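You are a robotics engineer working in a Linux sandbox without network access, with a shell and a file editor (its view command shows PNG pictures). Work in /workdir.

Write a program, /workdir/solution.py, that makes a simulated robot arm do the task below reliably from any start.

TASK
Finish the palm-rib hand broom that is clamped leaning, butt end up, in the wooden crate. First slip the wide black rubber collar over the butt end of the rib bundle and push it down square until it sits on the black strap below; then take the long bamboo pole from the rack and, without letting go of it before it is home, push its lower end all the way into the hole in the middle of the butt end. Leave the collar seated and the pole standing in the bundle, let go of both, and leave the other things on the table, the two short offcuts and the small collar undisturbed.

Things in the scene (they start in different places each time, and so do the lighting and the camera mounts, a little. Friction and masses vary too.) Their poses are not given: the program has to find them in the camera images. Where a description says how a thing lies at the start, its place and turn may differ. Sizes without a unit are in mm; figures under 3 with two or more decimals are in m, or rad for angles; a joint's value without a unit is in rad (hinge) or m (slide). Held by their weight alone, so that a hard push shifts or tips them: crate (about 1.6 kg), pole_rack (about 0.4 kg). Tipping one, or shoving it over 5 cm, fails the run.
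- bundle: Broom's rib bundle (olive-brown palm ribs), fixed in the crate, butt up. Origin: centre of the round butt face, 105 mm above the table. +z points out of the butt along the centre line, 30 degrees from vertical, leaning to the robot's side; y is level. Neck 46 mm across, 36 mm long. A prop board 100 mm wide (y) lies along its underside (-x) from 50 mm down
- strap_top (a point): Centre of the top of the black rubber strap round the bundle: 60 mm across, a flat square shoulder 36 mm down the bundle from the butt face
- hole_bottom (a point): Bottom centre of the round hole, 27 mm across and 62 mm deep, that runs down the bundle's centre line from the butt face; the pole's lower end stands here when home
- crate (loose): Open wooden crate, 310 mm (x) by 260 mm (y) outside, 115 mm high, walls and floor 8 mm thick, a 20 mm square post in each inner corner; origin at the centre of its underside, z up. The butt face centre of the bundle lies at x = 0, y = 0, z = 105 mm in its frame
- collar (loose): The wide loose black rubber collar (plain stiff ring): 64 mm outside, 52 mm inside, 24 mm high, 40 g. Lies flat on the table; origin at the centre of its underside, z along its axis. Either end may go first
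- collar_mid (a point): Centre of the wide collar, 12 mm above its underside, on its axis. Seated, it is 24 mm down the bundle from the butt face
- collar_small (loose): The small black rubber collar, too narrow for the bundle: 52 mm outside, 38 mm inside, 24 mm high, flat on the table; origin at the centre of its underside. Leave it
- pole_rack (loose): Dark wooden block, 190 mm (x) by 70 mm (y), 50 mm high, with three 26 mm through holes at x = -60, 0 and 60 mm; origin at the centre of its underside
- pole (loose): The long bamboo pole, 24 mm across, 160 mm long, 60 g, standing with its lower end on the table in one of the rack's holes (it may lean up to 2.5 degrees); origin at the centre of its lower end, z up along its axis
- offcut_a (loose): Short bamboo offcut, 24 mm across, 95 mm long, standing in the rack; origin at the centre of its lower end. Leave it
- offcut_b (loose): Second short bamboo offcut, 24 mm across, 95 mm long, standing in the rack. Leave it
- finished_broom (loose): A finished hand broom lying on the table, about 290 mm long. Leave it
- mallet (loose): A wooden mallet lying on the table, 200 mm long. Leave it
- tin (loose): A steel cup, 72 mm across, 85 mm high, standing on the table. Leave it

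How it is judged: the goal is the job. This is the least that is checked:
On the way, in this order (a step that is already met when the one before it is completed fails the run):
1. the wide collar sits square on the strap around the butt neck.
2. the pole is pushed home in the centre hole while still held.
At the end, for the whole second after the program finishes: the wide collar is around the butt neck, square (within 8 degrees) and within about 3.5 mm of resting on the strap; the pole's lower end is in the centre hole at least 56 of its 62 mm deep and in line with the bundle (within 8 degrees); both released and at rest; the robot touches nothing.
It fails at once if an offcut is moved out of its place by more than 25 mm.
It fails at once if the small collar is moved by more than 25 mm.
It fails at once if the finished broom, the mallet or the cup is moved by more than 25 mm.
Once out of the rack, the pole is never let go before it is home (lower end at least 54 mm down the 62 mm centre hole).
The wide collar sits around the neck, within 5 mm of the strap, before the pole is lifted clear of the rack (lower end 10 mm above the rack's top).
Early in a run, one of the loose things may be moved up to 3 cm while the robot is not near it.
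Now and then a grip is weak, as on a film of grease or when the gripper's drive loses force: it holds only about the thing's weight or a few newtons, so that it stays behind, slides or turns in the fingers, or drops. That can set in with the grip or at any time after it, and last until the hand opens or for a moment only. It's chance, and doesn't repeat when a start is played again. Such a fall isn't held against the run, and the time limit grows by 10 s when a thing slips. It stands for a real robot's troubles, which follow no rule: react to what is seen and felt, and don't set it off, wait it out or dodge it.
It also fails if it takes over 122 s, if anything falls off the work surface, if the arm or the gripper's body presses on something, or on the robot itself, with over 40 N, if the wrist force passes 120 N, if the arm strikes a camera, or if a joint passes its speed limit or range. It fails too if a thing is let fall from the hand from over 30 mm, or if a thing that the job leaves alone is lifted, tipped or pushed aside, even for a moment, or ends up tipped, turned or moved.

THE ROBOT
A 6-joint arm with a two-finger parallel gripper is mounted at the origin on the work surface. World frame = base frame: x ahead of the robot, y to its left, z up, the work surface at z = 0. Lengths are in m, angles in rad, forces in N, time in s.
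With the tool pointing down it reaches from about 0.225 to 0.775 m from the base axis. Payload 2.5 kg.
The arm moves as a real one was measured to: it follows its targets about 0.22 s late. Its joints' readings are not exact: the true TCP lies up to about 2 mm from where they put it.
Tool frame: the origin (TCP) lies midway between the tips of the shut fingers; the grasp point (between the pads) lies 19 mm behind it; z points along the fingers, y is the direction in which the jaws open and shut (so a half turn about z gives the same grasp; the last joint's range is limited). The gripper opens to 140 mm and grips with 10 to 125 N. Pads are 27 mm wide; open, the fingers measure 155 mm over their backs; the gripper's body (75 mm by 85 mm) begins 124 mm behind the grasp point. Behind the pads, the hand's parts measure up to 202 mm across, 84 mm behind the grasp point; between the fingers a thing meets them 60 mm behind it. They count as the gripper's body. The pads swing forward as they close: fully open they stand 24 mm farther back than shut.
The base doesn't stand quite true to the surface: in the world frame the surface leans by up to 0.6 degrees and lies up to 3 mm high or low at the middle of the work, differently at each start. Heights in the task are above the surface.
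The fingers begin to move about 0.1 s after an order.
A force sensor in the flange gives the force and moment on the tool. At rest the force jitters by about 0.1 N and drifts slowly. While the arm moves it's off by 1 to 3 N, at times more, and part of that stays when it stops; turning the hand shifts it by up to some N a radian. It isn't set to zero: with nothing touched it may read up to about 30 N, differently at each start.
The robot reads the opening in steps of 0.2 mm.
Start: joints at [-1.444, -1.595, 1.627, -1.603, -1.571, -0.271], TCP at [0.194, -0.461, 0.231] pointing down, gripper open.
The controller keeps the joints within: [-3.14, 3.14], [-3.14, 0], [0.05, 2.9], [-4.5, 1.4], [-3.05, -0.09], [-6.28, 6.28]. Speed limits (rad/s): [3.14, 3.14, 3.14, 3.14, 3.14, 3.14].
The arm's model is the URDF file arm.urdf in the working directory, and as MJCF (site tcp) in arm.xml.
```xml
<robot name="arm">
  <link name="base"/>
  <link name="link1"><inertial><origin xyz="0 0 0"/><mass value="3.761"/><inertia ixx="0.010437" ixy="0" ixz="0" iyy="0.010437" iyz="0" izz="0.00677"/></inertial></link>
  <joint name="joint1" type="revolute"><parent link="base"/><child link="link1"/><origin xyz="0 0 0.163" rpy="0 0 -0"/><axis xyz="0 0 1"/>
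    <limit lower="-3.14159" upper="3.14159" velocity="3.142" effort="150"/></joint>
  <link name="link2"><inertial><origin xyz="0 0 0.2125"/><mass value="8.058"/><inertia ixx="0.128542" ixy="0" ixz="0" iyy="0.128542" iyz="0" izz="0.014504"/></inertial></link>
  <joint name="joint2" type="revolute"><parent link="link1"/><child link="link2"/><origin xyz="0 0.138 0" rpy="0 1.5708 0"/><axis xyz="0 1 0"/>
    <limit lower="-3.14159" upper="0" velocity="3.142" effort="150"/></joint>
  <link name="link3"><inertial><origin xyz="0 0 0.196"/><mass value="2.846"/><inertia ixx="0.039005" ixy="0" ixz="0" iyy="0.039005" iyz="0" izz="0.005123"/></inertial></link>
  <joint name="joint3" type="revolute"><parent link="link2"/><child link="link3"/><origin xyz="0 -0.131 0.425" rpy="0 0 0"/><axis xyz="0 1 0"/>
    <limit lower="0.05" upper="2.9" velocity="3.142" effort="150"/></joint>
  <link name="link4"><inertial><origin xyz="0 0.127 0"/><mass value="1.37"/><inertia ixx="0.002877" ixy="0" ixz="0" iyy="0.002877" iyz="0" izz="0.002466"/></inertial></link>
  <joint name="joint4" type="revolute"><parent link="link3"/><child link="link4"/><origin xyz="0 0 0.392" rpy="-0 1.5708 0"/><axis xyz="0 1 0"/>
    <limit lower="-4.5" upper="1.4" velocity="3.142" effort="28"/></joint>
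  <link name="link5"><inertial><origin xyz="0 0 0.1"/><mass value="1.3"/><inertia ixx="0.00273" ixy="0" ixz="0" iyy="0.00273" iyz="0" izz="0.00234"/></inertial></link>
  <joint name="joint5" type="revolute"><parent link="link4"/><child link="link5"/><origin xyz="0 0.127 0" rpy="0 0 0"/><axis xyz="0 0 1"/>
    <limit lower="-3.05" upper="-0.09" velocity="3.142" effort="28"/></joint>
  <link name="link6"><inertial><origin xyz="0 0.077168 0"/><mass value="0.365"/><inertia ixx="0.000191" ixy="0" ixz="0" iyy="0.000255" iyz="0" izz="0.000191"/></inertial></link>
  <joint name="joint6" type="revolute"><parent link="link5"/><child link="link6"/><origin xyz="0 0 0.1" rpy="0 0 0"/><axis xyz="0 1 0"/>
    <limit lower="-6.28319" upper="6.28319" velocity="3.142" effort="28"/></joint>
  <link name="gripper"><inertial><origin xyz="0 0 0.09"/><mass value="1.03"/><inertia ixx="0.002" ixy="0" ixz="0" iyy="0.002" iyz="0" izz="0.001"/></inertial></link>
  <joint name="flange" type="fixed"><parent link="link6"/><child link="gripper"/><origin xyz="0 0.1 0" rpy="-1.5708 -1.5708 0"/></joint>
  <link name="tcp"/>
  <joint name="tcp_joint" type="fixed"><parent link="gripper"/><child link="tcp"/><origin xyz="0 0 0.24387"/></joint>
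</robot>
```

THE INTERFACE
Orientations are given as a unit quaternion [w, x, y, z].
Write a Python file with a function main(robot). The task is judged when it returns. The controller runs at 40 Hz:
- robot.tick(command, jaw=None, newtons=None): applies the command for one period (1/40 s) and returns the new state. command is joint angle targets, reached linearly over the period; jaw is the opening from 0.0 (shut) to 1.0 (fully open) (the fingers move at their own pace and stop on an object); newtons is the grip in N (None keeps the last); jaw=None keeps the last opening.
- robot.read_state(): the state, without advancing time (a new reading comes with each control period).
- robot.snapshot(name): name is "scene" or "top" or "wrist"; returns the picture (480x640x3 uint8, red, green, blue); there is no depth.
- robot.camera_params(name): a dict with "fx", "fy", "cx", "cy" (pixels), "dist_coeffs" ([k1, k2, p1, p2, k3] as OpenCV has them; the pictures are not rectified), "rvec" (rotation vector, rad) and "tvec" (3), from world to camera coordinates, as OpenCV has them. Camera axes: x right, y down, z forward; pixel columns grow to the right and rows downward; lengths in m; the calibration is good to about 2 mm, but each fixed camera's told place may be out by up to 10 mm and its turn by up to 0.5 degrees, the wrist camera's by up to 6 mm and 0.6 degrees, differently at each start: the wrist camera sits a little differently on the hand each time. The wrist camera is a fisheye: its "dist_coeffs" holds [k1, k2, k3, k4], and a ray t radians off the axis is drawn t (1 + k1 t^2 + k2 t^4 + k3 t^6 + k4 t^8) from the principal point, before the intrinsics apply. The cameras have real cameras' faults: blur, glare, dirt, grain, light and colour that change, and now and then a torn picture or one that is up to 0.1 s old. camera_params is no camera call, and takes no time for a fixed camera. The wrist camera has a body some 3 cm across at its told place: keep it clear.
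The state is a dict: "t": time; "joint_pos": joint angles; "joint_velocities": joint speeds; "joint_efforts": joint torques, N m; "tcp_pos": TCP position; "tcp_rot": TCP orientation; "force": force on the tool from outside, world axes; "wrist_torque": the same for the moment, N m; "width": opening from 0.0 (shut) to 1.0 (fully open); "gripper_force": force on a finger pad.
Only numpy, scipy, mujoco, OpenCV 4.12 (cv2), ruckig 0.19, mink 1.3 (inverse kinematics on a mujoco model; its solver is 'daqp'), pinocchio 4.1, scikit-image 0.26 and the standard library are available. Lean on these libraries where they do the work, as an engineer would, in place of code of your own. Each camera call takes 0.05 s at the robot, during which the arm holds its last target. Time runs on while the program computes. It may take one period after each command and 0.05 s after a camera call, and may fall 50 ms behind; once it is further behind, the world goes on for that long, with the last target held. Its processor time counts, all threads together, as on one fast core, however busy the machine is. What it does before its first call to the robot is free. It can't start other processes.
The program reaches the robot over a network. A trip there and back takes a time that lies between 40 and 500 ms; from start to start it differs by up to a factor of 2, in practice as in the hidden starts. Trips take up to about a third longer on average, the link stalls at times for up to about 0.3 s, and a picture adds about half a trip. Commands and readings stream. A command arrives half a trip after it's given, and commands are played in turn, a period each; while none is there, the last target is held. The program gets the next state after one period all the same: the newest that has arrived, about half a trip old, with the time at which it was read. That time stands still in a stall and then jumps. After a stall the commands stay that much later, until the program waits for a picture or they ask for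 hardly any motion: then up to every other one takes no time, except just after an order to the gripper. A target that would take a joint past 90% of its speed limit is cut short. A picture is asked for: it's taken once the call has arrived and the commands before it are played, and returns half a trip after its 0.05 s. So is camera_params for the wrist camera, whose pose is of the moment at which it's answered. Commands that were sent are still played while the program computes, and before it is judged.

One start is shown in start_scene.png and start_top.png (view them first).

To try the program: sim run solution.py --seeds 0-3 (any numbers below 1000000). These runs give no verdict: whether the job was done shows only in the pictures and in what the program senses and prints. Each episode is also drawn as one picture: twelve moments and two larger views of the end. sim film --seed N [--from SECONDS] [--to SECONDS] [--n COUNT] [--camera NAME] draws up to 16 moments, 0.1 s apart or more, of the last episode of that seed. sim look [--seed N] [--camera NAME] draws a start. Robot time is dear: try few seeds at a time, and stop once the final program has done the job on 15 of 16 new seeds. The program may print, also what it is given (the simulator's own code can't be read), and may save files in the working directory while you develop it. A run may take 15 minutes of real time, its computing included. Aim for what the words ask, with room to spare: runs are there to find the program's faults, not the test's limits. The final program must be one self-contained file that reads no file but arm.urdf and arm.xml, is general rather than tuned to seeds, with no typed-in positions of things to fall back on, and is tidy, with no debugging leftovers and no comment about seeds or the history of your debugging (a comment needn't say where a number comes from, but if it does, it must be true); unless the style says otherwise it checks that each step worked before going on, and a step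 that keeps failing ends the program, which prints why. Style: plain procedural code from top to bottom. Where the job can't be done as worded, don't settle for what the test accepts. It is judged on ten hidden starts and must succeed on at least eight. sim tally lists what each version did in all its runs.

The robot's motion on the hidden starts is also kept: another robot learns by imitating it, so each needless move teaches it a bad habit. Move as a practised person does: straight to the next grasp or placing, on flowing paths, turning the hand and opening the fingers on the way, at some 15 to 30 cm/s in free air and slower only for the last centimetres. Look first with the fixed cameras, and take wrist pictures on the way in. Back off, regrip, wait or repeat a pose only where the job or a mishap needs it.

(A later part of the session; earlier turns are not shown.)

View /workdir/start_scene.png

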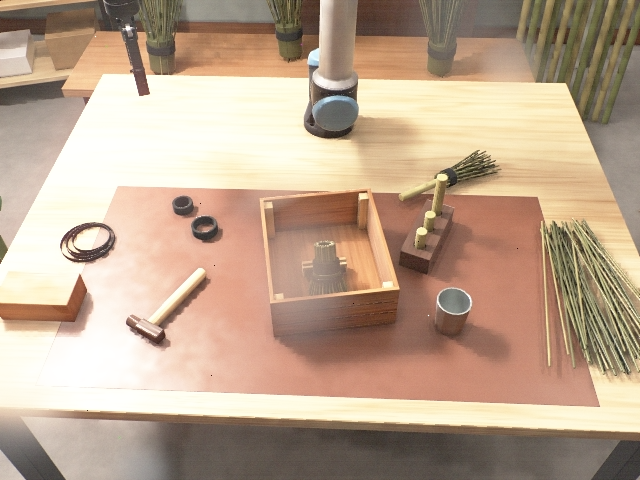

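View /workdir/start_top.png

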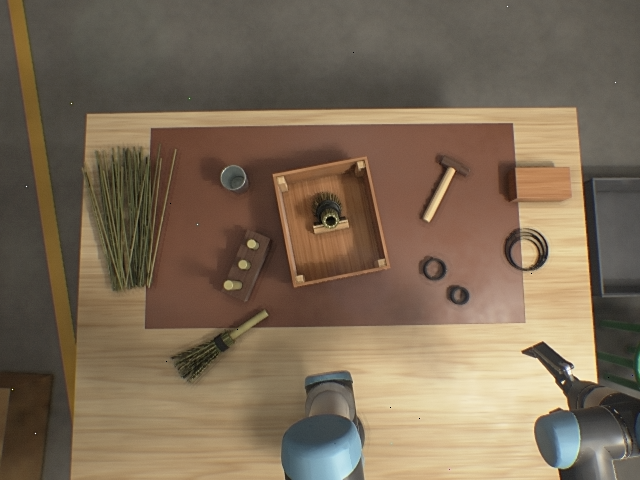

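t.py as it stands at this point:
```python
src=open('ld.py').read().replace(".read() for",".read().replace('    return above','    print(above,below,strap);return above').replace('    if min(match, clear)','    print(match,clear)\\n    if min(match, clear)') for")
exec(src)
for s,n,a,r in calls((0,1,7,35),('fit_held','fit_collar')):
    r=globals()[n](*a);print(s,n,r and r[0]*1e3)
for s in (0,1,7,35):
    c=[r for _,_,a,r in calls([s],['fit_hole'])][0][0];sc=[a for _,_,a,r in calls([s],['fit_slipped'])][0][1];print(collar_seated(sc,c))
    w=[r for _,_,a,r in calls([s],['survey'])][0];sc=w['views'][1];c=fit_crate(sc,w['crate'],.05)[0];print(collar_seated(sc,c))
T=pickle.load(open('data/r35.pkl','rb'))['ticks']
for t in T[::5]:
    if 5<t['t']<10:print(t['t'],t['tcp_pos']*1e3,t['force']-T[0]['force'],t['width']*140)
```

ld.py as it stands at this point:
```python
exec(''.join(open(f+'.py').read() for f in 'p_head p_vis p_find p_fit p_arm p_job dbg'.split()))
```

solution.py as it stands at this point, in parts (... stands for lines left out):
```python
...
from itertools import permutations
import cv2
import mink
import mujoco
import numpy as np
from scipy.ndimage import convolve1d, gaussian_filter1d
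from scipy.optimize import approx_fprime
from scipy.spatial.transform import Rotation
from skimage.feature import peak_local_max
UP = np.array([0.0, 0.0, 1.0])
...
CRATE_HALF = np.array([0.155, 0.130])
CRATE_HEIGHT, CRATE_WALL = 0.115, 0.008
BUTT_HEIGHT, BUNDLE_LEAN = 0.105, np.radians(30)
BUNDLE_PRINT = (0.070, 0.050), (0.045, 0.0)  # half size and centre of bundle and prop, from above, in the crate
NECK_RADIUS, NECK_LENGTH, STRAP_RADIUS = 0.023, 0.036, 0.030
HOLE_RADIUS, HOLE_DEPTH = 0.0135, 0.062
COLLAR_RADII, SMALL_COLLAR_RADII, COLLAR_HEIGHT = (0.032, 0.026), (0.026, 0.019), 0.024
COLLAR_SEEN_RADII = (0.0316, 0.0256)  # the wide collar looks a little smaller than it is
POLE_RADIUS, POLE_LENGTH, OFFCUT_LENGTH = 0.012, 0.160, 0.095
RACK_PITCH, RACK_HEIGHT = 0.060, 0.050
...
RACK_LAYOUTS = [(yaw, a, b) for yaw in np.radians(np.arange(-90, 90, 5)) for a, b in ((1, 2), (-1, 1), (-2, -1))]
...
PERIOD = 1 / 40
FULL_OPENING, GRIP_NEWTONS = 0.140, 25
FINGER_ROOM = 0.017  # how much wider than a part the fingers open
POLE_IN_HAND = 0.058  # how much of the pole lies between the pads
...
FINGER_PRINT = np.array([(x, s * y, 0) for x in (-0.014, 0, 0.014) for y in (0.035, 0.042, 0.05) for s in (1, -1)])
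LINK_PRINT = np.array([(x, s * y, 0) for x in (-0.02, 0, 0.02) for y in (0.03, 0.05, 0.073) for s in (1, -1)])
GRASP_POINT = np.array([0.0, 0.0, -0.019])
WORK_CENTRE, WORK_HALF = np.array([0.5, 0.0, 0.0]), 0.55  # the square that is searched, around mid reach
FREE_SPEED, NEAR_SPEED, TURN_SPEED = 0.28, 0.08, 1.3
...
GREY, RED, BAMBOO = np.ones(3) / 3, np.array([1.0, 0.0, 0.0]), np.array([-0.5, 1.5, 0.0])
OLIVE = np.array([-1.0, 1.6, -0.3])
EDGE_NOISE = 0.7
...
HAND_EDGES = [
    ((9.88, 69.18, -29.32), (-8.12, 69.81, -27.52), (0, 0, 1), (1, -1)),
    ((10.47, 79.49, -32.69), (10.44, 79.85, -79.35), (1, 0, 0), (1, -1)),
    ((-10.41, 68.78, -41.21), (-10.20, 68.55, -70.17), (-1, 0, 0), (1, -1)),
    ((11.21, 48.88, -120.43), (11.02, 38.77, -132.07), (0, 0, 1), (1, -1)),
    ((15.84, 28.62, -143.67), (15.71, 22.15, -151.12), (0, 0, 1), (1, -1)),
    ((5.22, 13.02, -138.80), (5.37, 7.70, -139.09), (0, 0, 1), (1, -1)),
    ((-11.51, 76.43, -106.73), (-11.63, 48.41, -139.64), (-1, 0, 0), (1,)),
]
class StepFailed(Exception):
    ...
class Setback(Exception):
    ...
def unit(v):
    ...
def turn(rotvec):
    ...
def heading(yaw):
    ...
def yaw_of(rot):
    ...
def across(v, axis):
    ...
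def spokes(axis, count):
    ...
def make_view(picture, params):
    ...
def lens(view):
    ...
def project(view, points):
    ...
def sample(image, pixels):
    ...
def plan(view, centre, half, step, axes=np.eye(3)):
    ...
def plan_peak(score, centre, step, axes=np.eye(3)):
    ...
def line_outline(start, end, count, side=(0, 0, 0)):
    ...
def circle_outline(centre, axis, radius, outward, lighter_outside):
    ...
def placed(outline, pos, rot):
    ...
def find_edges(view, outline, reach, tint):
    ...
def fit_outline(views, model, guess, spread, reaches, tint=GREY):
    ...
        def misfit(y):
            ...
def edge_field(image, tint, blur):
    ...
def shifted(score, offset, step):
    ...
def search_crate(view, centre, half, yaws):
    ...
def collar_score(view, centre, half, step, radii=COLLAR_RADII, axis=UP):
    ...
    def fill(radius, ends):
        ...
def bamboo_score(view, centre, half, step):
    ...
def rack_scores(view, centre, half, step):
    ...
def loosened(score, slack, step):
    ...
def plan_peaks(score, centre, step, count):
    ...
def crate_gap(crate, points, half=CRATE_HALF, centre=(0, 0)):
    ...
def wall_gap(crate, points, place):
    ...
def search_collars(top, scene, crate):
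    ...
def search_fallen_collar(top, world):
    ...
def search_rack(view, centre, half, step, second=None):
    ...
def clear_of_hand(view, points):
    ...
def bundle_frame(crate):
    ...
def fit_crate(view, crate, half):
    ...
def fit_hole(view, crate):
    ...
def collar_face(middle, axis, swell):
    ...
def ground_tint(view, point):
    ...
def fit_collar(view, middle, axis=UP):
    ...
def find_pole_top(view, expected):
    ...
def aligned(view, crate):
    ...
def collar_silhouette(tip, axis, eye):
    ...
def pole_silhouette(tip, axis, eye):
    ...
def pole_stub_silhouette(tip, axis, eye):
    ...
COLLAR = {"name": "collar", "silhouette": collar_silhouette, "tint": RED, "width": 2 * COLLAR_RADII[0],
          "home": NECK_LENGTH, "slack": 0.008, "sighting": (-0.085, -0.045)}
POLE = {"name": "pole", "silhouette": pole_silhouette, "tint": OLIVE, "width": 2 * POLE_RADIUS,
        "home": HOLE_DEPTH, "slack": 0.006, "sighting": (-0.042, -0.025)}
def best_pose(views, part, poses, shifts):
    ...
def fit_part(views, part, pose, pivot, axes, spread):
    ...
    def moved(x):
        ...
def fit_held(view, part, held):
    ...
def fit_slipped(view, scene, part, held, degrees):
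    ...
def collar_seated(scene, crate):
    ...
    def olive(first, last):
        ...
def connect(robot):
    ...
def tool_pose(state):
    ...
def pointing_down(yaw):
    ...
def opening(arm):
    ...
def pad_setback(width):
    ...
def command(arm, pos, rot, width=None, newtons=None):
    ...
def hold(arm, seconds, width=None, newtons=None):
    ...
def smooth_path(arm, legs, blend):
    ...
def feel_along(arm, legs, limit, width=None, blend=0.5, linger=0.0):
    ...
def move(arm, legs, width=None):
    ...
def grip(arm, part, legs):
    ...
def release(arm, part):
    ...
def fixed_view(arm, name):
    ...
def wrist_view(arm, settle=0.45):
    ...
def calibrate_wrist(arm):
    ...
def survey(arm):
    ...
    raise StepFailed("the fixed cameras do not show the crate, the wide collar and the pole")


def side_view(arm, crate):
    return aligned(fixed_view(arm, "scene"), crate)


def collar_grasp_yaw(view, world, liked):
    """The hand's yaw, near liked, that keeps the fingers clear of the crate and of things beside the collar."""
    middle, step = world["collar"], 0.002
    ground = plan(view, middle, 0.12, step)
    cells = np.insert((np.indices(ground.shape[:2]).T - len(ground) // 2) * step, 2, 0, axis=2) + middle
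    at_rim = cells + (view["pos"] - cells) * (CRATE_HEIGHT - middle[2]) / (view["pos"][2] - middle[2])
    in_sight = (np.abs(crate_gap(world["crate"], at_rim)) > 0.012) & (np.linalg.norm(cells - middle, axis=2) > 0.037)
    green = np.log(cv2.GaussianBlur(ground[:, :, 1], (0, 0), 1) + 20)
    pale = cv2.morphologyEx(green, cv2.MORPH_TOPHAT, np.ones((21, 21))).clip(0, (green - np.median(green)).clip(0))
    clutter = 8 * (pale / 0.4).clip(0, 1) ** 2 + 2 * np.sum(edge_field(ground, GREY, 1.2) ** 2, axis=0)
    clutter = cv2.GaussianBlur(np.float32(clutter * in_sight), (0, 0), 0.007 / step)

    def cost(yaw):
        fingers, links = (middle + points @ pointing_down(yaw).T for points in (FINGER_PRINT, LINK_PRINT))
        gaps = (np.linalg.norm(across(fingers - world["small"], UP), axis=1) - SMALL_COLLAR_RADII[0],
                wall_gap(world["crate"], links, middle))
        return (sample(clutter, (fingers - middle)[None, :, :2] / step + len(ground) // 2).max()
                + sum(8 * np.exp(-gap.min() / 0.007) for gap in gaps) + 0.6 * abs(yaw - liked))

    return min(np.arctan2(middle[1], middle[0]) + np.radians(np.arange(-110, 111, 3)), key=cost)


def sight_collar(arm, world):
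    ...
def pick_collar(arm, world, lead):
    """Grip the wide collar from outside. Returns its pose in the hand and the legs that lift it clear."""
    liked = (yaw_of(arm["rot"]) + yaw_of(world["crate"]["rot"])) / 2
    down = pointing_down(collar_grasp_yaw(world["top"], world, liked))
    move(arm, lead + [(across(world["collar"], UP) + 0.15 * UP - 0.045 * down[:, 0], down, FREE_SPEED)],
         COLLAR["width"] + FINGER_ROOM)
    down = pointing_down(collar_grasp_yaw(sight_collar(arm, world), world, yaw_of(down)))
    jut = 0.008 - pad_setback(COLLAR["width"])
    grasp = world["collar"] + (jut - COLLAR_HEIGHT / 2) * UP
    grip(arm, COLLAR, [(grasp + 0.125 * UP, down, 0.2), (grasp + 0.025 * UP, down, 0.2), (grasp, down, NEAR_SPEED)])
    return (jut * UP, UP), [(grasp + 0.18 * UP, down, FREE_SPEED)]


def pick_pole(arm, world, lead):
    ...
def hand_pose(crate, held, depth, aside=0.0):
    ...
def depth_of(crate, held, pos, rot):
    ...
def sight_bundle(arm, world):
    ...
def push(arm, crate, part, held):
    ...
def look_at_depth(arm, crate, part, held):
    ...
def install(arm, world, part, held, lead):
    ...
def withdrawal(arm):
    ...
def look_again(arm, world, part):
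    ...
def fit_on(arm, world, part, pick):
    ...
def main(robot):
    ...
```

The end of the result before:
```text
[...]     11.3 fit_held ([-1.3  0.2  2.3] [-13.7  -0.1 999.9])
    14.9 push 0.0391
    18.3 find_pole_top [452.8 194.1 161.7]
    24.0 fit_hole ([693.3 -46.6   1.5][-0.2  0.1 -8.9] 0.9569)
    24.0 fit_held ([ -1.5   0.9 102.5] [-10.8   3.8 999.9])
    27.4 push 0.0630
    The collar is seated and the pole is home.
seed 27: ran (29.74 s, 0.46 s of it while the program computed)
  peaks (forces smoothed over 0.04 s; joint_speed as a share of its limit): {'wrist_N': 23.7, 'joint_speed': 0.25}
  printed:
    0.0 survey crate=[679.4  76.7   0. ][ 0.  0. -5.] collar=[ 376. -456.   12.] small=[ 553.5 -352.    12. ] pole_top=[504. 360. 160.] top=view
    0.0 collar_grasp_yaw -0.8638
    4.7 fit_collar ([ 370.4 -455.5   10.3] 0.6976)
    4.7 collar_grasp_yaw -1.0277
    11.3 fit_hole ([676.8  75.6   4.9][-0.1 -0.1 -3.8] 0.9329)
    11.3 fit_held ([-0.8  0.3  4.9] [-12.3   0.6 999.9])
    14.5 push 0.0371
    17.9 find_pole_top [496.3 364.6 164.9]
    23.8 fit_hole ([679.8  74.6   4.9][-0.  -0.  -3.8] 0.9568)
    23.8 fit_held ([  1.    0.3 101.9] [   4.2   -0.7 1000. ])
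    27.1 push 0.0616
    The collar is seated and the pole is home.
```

```bash
cd /workdir; cat > t.py <<'E'
src=open('ld.py').read().replace(".read() for",".read().replace('    def cost(yaw)','    CL.append(np.hstack([ground[:,:,::-1],np.dstack([clutter*60]*3)]))\\n    def cost(yaw)') for")
exec(src);CL=[]
for s,n,a,r in calls((0,35,2,5,11,17,21,7),('collar_grasp_yaw',)):
    r=globals()[n](*a);im=cv2.resize(CL[-1],None,fx=2,fy=2).clip(0,255).astype(np.uint8)
    for p in FINGER_PRINT@pointing_down(r).T:cv2.circle(im,tuple((p[:2]/.001+121).astype(int)),1,(0,255,0))
    cv2.putText(im,'%d %.2f>%.2f'%(s,a[2],r),(250,15),0,.5,(0,255,255));CL[-1]=im
show(4,CL)
E
python t.py; cat > ft.py <<'E'
exec(open('ld.py').read());import sys
T=pickle.load(open(f'data/r{sys.argv[1]}.pkl','rb'))['ticks'];T=[t for t in T if float(sys.argv[2])<t['t']<float(sys.argv[3])];R=tool_pose(T[0])[1]
for t in T[::3]:print('%.2f'%t['t'],(t['tcp_pos']-T[0]['tcp_pos'])@R*1e3,(t['force']-T[0]['force'])@R,'%.1f %.1f'%(t['width']*140,t['gripper_force']))
E
python ft.py 17 12.8 14.8; python ft.py 5 7.3 9.2;  python ft.py 5 20 21.5
```

View /workdir/looks/z.png

```text
12.81 [0. 0. 0.] [0. 0. 0.] 62.5 25.3
12.87 [-0.07  0.01  2.39] [-0.45 -0.42  0.68] 62.5 25.3
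12.97 [-0.15 -0.    5.73] [-0.84  0.19  0.31] 62.5 25.3
13.05 [-0.17 -0.01  7.42] [-0.34  0.01  0.11] 62.5 25.3
13.12 [-0.12  0.    8.79] [-0.73 -0.01 -0.04] 62.5 25.3
13.20 [-0.18 -0.01 10.09] [-0.16  0.01 -0.13] 62.5 25.3
13.28 [-0.04  0.   11.06] [ -2.45  -0.51 -11.36] 62.5 26.0
13.32 [ 0.36  0.06 11.41] [ -0.62  -0.24 -12.83] 62.5 26.2
13.43 [ 1.02  0.17 11.98] [  0.16  -0.44 -17.35] 62.5 26.5
13.49 [ 1.39  0.22 12.28] [  1.48  -0.88 -20.73] 62.5 26.7
13.57 [ 1.75  0.29 12.6 ] [  1.83  -0.9  -23.14] 62.5 26.9
13.64 [ 2.1   0.33 12.86] [  2.58  -1.19 -24.44] 62.5 27.0
13.72 [ 1.95  0.34 12.61] [ 3.37  0.57 -9.52] 62.5 25.9
13.79 [ 0.39  0.13 12.44] [-1.32  0.16  0.  ] 70.4 0.0
13.85 [ 0.02  0.03 12.08] [-1.06  0.14  0.34] 80.7 0.0
13.94 [-0.03 -0.   11.57] [-0.78  0.31  0.17] 81.1 0.0
14.01 [-0.04 -0.01 11.34] [-1.14 -0.02  0.26] 81.1 0.0
14.09 [-0.09 -0.   10.9 ] [-0.82 -0.12  0.87] 81.1 0.0
14.17 [-0.19 -0.03  9.32] [-0.61 -0.2   1.05] 81.1 0.0
14.22 [-0.25 -0.02  6.29] [-0.64 -0.14  0.53] 81.1 0.0
14.32 [-0.23  0.06 -4.48] [-0.93  0.08  1.41] 81.1 0.0
14.40 [  0.01   0.25 -17.56] [-0.64 -0.58  0.48] 81.1 0.0
14.46 [  0.34   0.44 -30.1 ] [-0.12 -0.86  1.5 ] 81.1 0.0
14.54 [  0.78   0.73 -50.32] [-0.92  0.99  0.87] 81.1 0.0
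14.62 [  1.15   0.78 -71.88] [ 0.25 -0.02  1.19] 81.1 0.0
14.70 [  1.51  -0.31 -90.83] [-1.26  1.07 -0.3 ] 81.1 0.0
14.77 [   2.01   -3.46 -105.72] [-1.54  1.74 -0.36] 81.1 0.0
14.79 [   2.28   -5.38 -110.56] [-1.87  1.28 -0.38] 81.1 0.0
14.79 [   2.28   -5.38 -110.56] [-1.87  1.28 -0.38] 81.1 0.0
7.32 [0. 0. 0.] [0. 0. 0.] 81.1 0.0
7.38 [0.   0.06 4.04] [-0.27 -1.05  0.58] 81.1 0.0
7.47 [0.   0.07 8.51] [ 0.05 -0.51  0.47] 81.1 0.0
7.54 [ 0.01  0.13 10.68] [ 0.08 -0.01  0.3 ] 81.1 0.0
7.61 [ 0.01  0.14 11.77] [ 0.13 -0.53  0.38] 81.1 0.0
7.65 [-0.01  0.13 12.2 ] [ 0.02 -0.35  0.41] 81.1 0.0
7.77 [ 0.01  0.11 12.84] [ 0.21 -0.46  0.51] 66.9 0.0
7.84 [ 0.01 -0.05 12.67] [ 0.6   2.61 -7.66] 61.9 24.2
7.90 [ 0.01 -0.07 12.66] [ 0.35  3.28 -8.35] 61.9 24.2
7.97 [ 0.01 -0.08 12.68] [ 0.45  3.01 -8.98] 61.9 24.3
8.07 [ 0.01 -0.03 12.98] [ 0.17 -0.46  0.55] 61.9 11.0
8.14 [ 0.02  0.04 13.13] [ 0.15 -0.47  0.5 ] 62.3 1.1
8.22 [ 0.01  0.04 13.15] [ 0.55 -0.39  0.31] 62.3 0.7
8.29 [ 0.01  0.06 13.15] [ 0.06 -0.31  0.42] 62.3 0.7
8.35 [ 0.02  0.14 12.97] [-0.13 -0.56  0.49] 62.3 0.6
8.44 [ 0.01  0.21 11.36] [-0.16 -0.42  1.32] 62.3 0.6
8.52 [0.03 0.3  7.19] [ 0.02 -0.36  1.78] 62.3 0.6
8.58 [0.03 0.28 0.11] [-0.84 -0.34  1.7 ] 62.3 0.5
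8.66 [  0.02   0.08 -11.97] [-0.13  0.19  1.74] 51.0 0.0
8.73 [  0.01  -0.29 -27.68] [-0.71 -1.27  1.65] 20.7 0.0
8.80 [ -0.01  -0.62 -43.7 ] [-1.13 -0.53  0.83] 0.6 0.0
8.88 [ -0.01  -0.96 -65.26] [-0.2   0.1   0.03] 0.0 0.0
8.96 [ -0.06  -1.15 -85.21] [-0.18 -0.1  -0.5 ] 0.0 0.0
9.03 [  -0.33   -0.99 -104.61] [ 0.44 -0.62  0.68] 0.0 0.0
9.12 [  -1.44   -0.25 -123.88] [-0.39  0.66 -1.99] 2.3 0.0
9.15 [  -1.88    0.14 -129.72] [-0.05 -0.19 -2.04] 9.8 0.0
20.02 [0. 0. 0.] [0. 0. 0.] 60.8 31.9
20.10 [-0.05  0.01  3.39] [-0.76  0.04  0.51] 60.8 31.9
20.18 [-0.11  0.01  6.95] [-0.07  0.29  0.45] 60.8 31.9
20.25 [-0.18  0.01 10.58] [-0.31  0.07  0.48] 60.8 31.9
20.32 [-0.27  0.02 13.67] [-0.53 -0.01  0.76] 60.8 31.9
20.36 [-0.33  0.01 15.4 ] [-0.4   0.46  0.84] 60.8 31.9
20.48 [-0.37  0.02 19.05] [-0.32 -0.34  0.61] 60.8 31.9
20.55 [ 0.04 -0.05 20.45] [ -2.06   1.18 -16.42] 60.8 33.2
20.62 [ 1.04 -0.14 21.24] [ -1.18   1.64 -23.42] 60.8 33.7
21.21 [ 0.3  -0.2  21.16] [ 3.83 -1.45  3.94] 60.8 31.6
21.29 [ 0.16 -0.22 20.64] [ 4.2  -1.65  4.28] 60.8 31.6
21.37 [ 0.14 -0.22 20.36] [ 4.12 -2.22  3.99] 60.8 31.6
21.43 [ 0.09 -0.21 20.23] [ 3.88 -2.    4.1 ] 60.8 31.6
```

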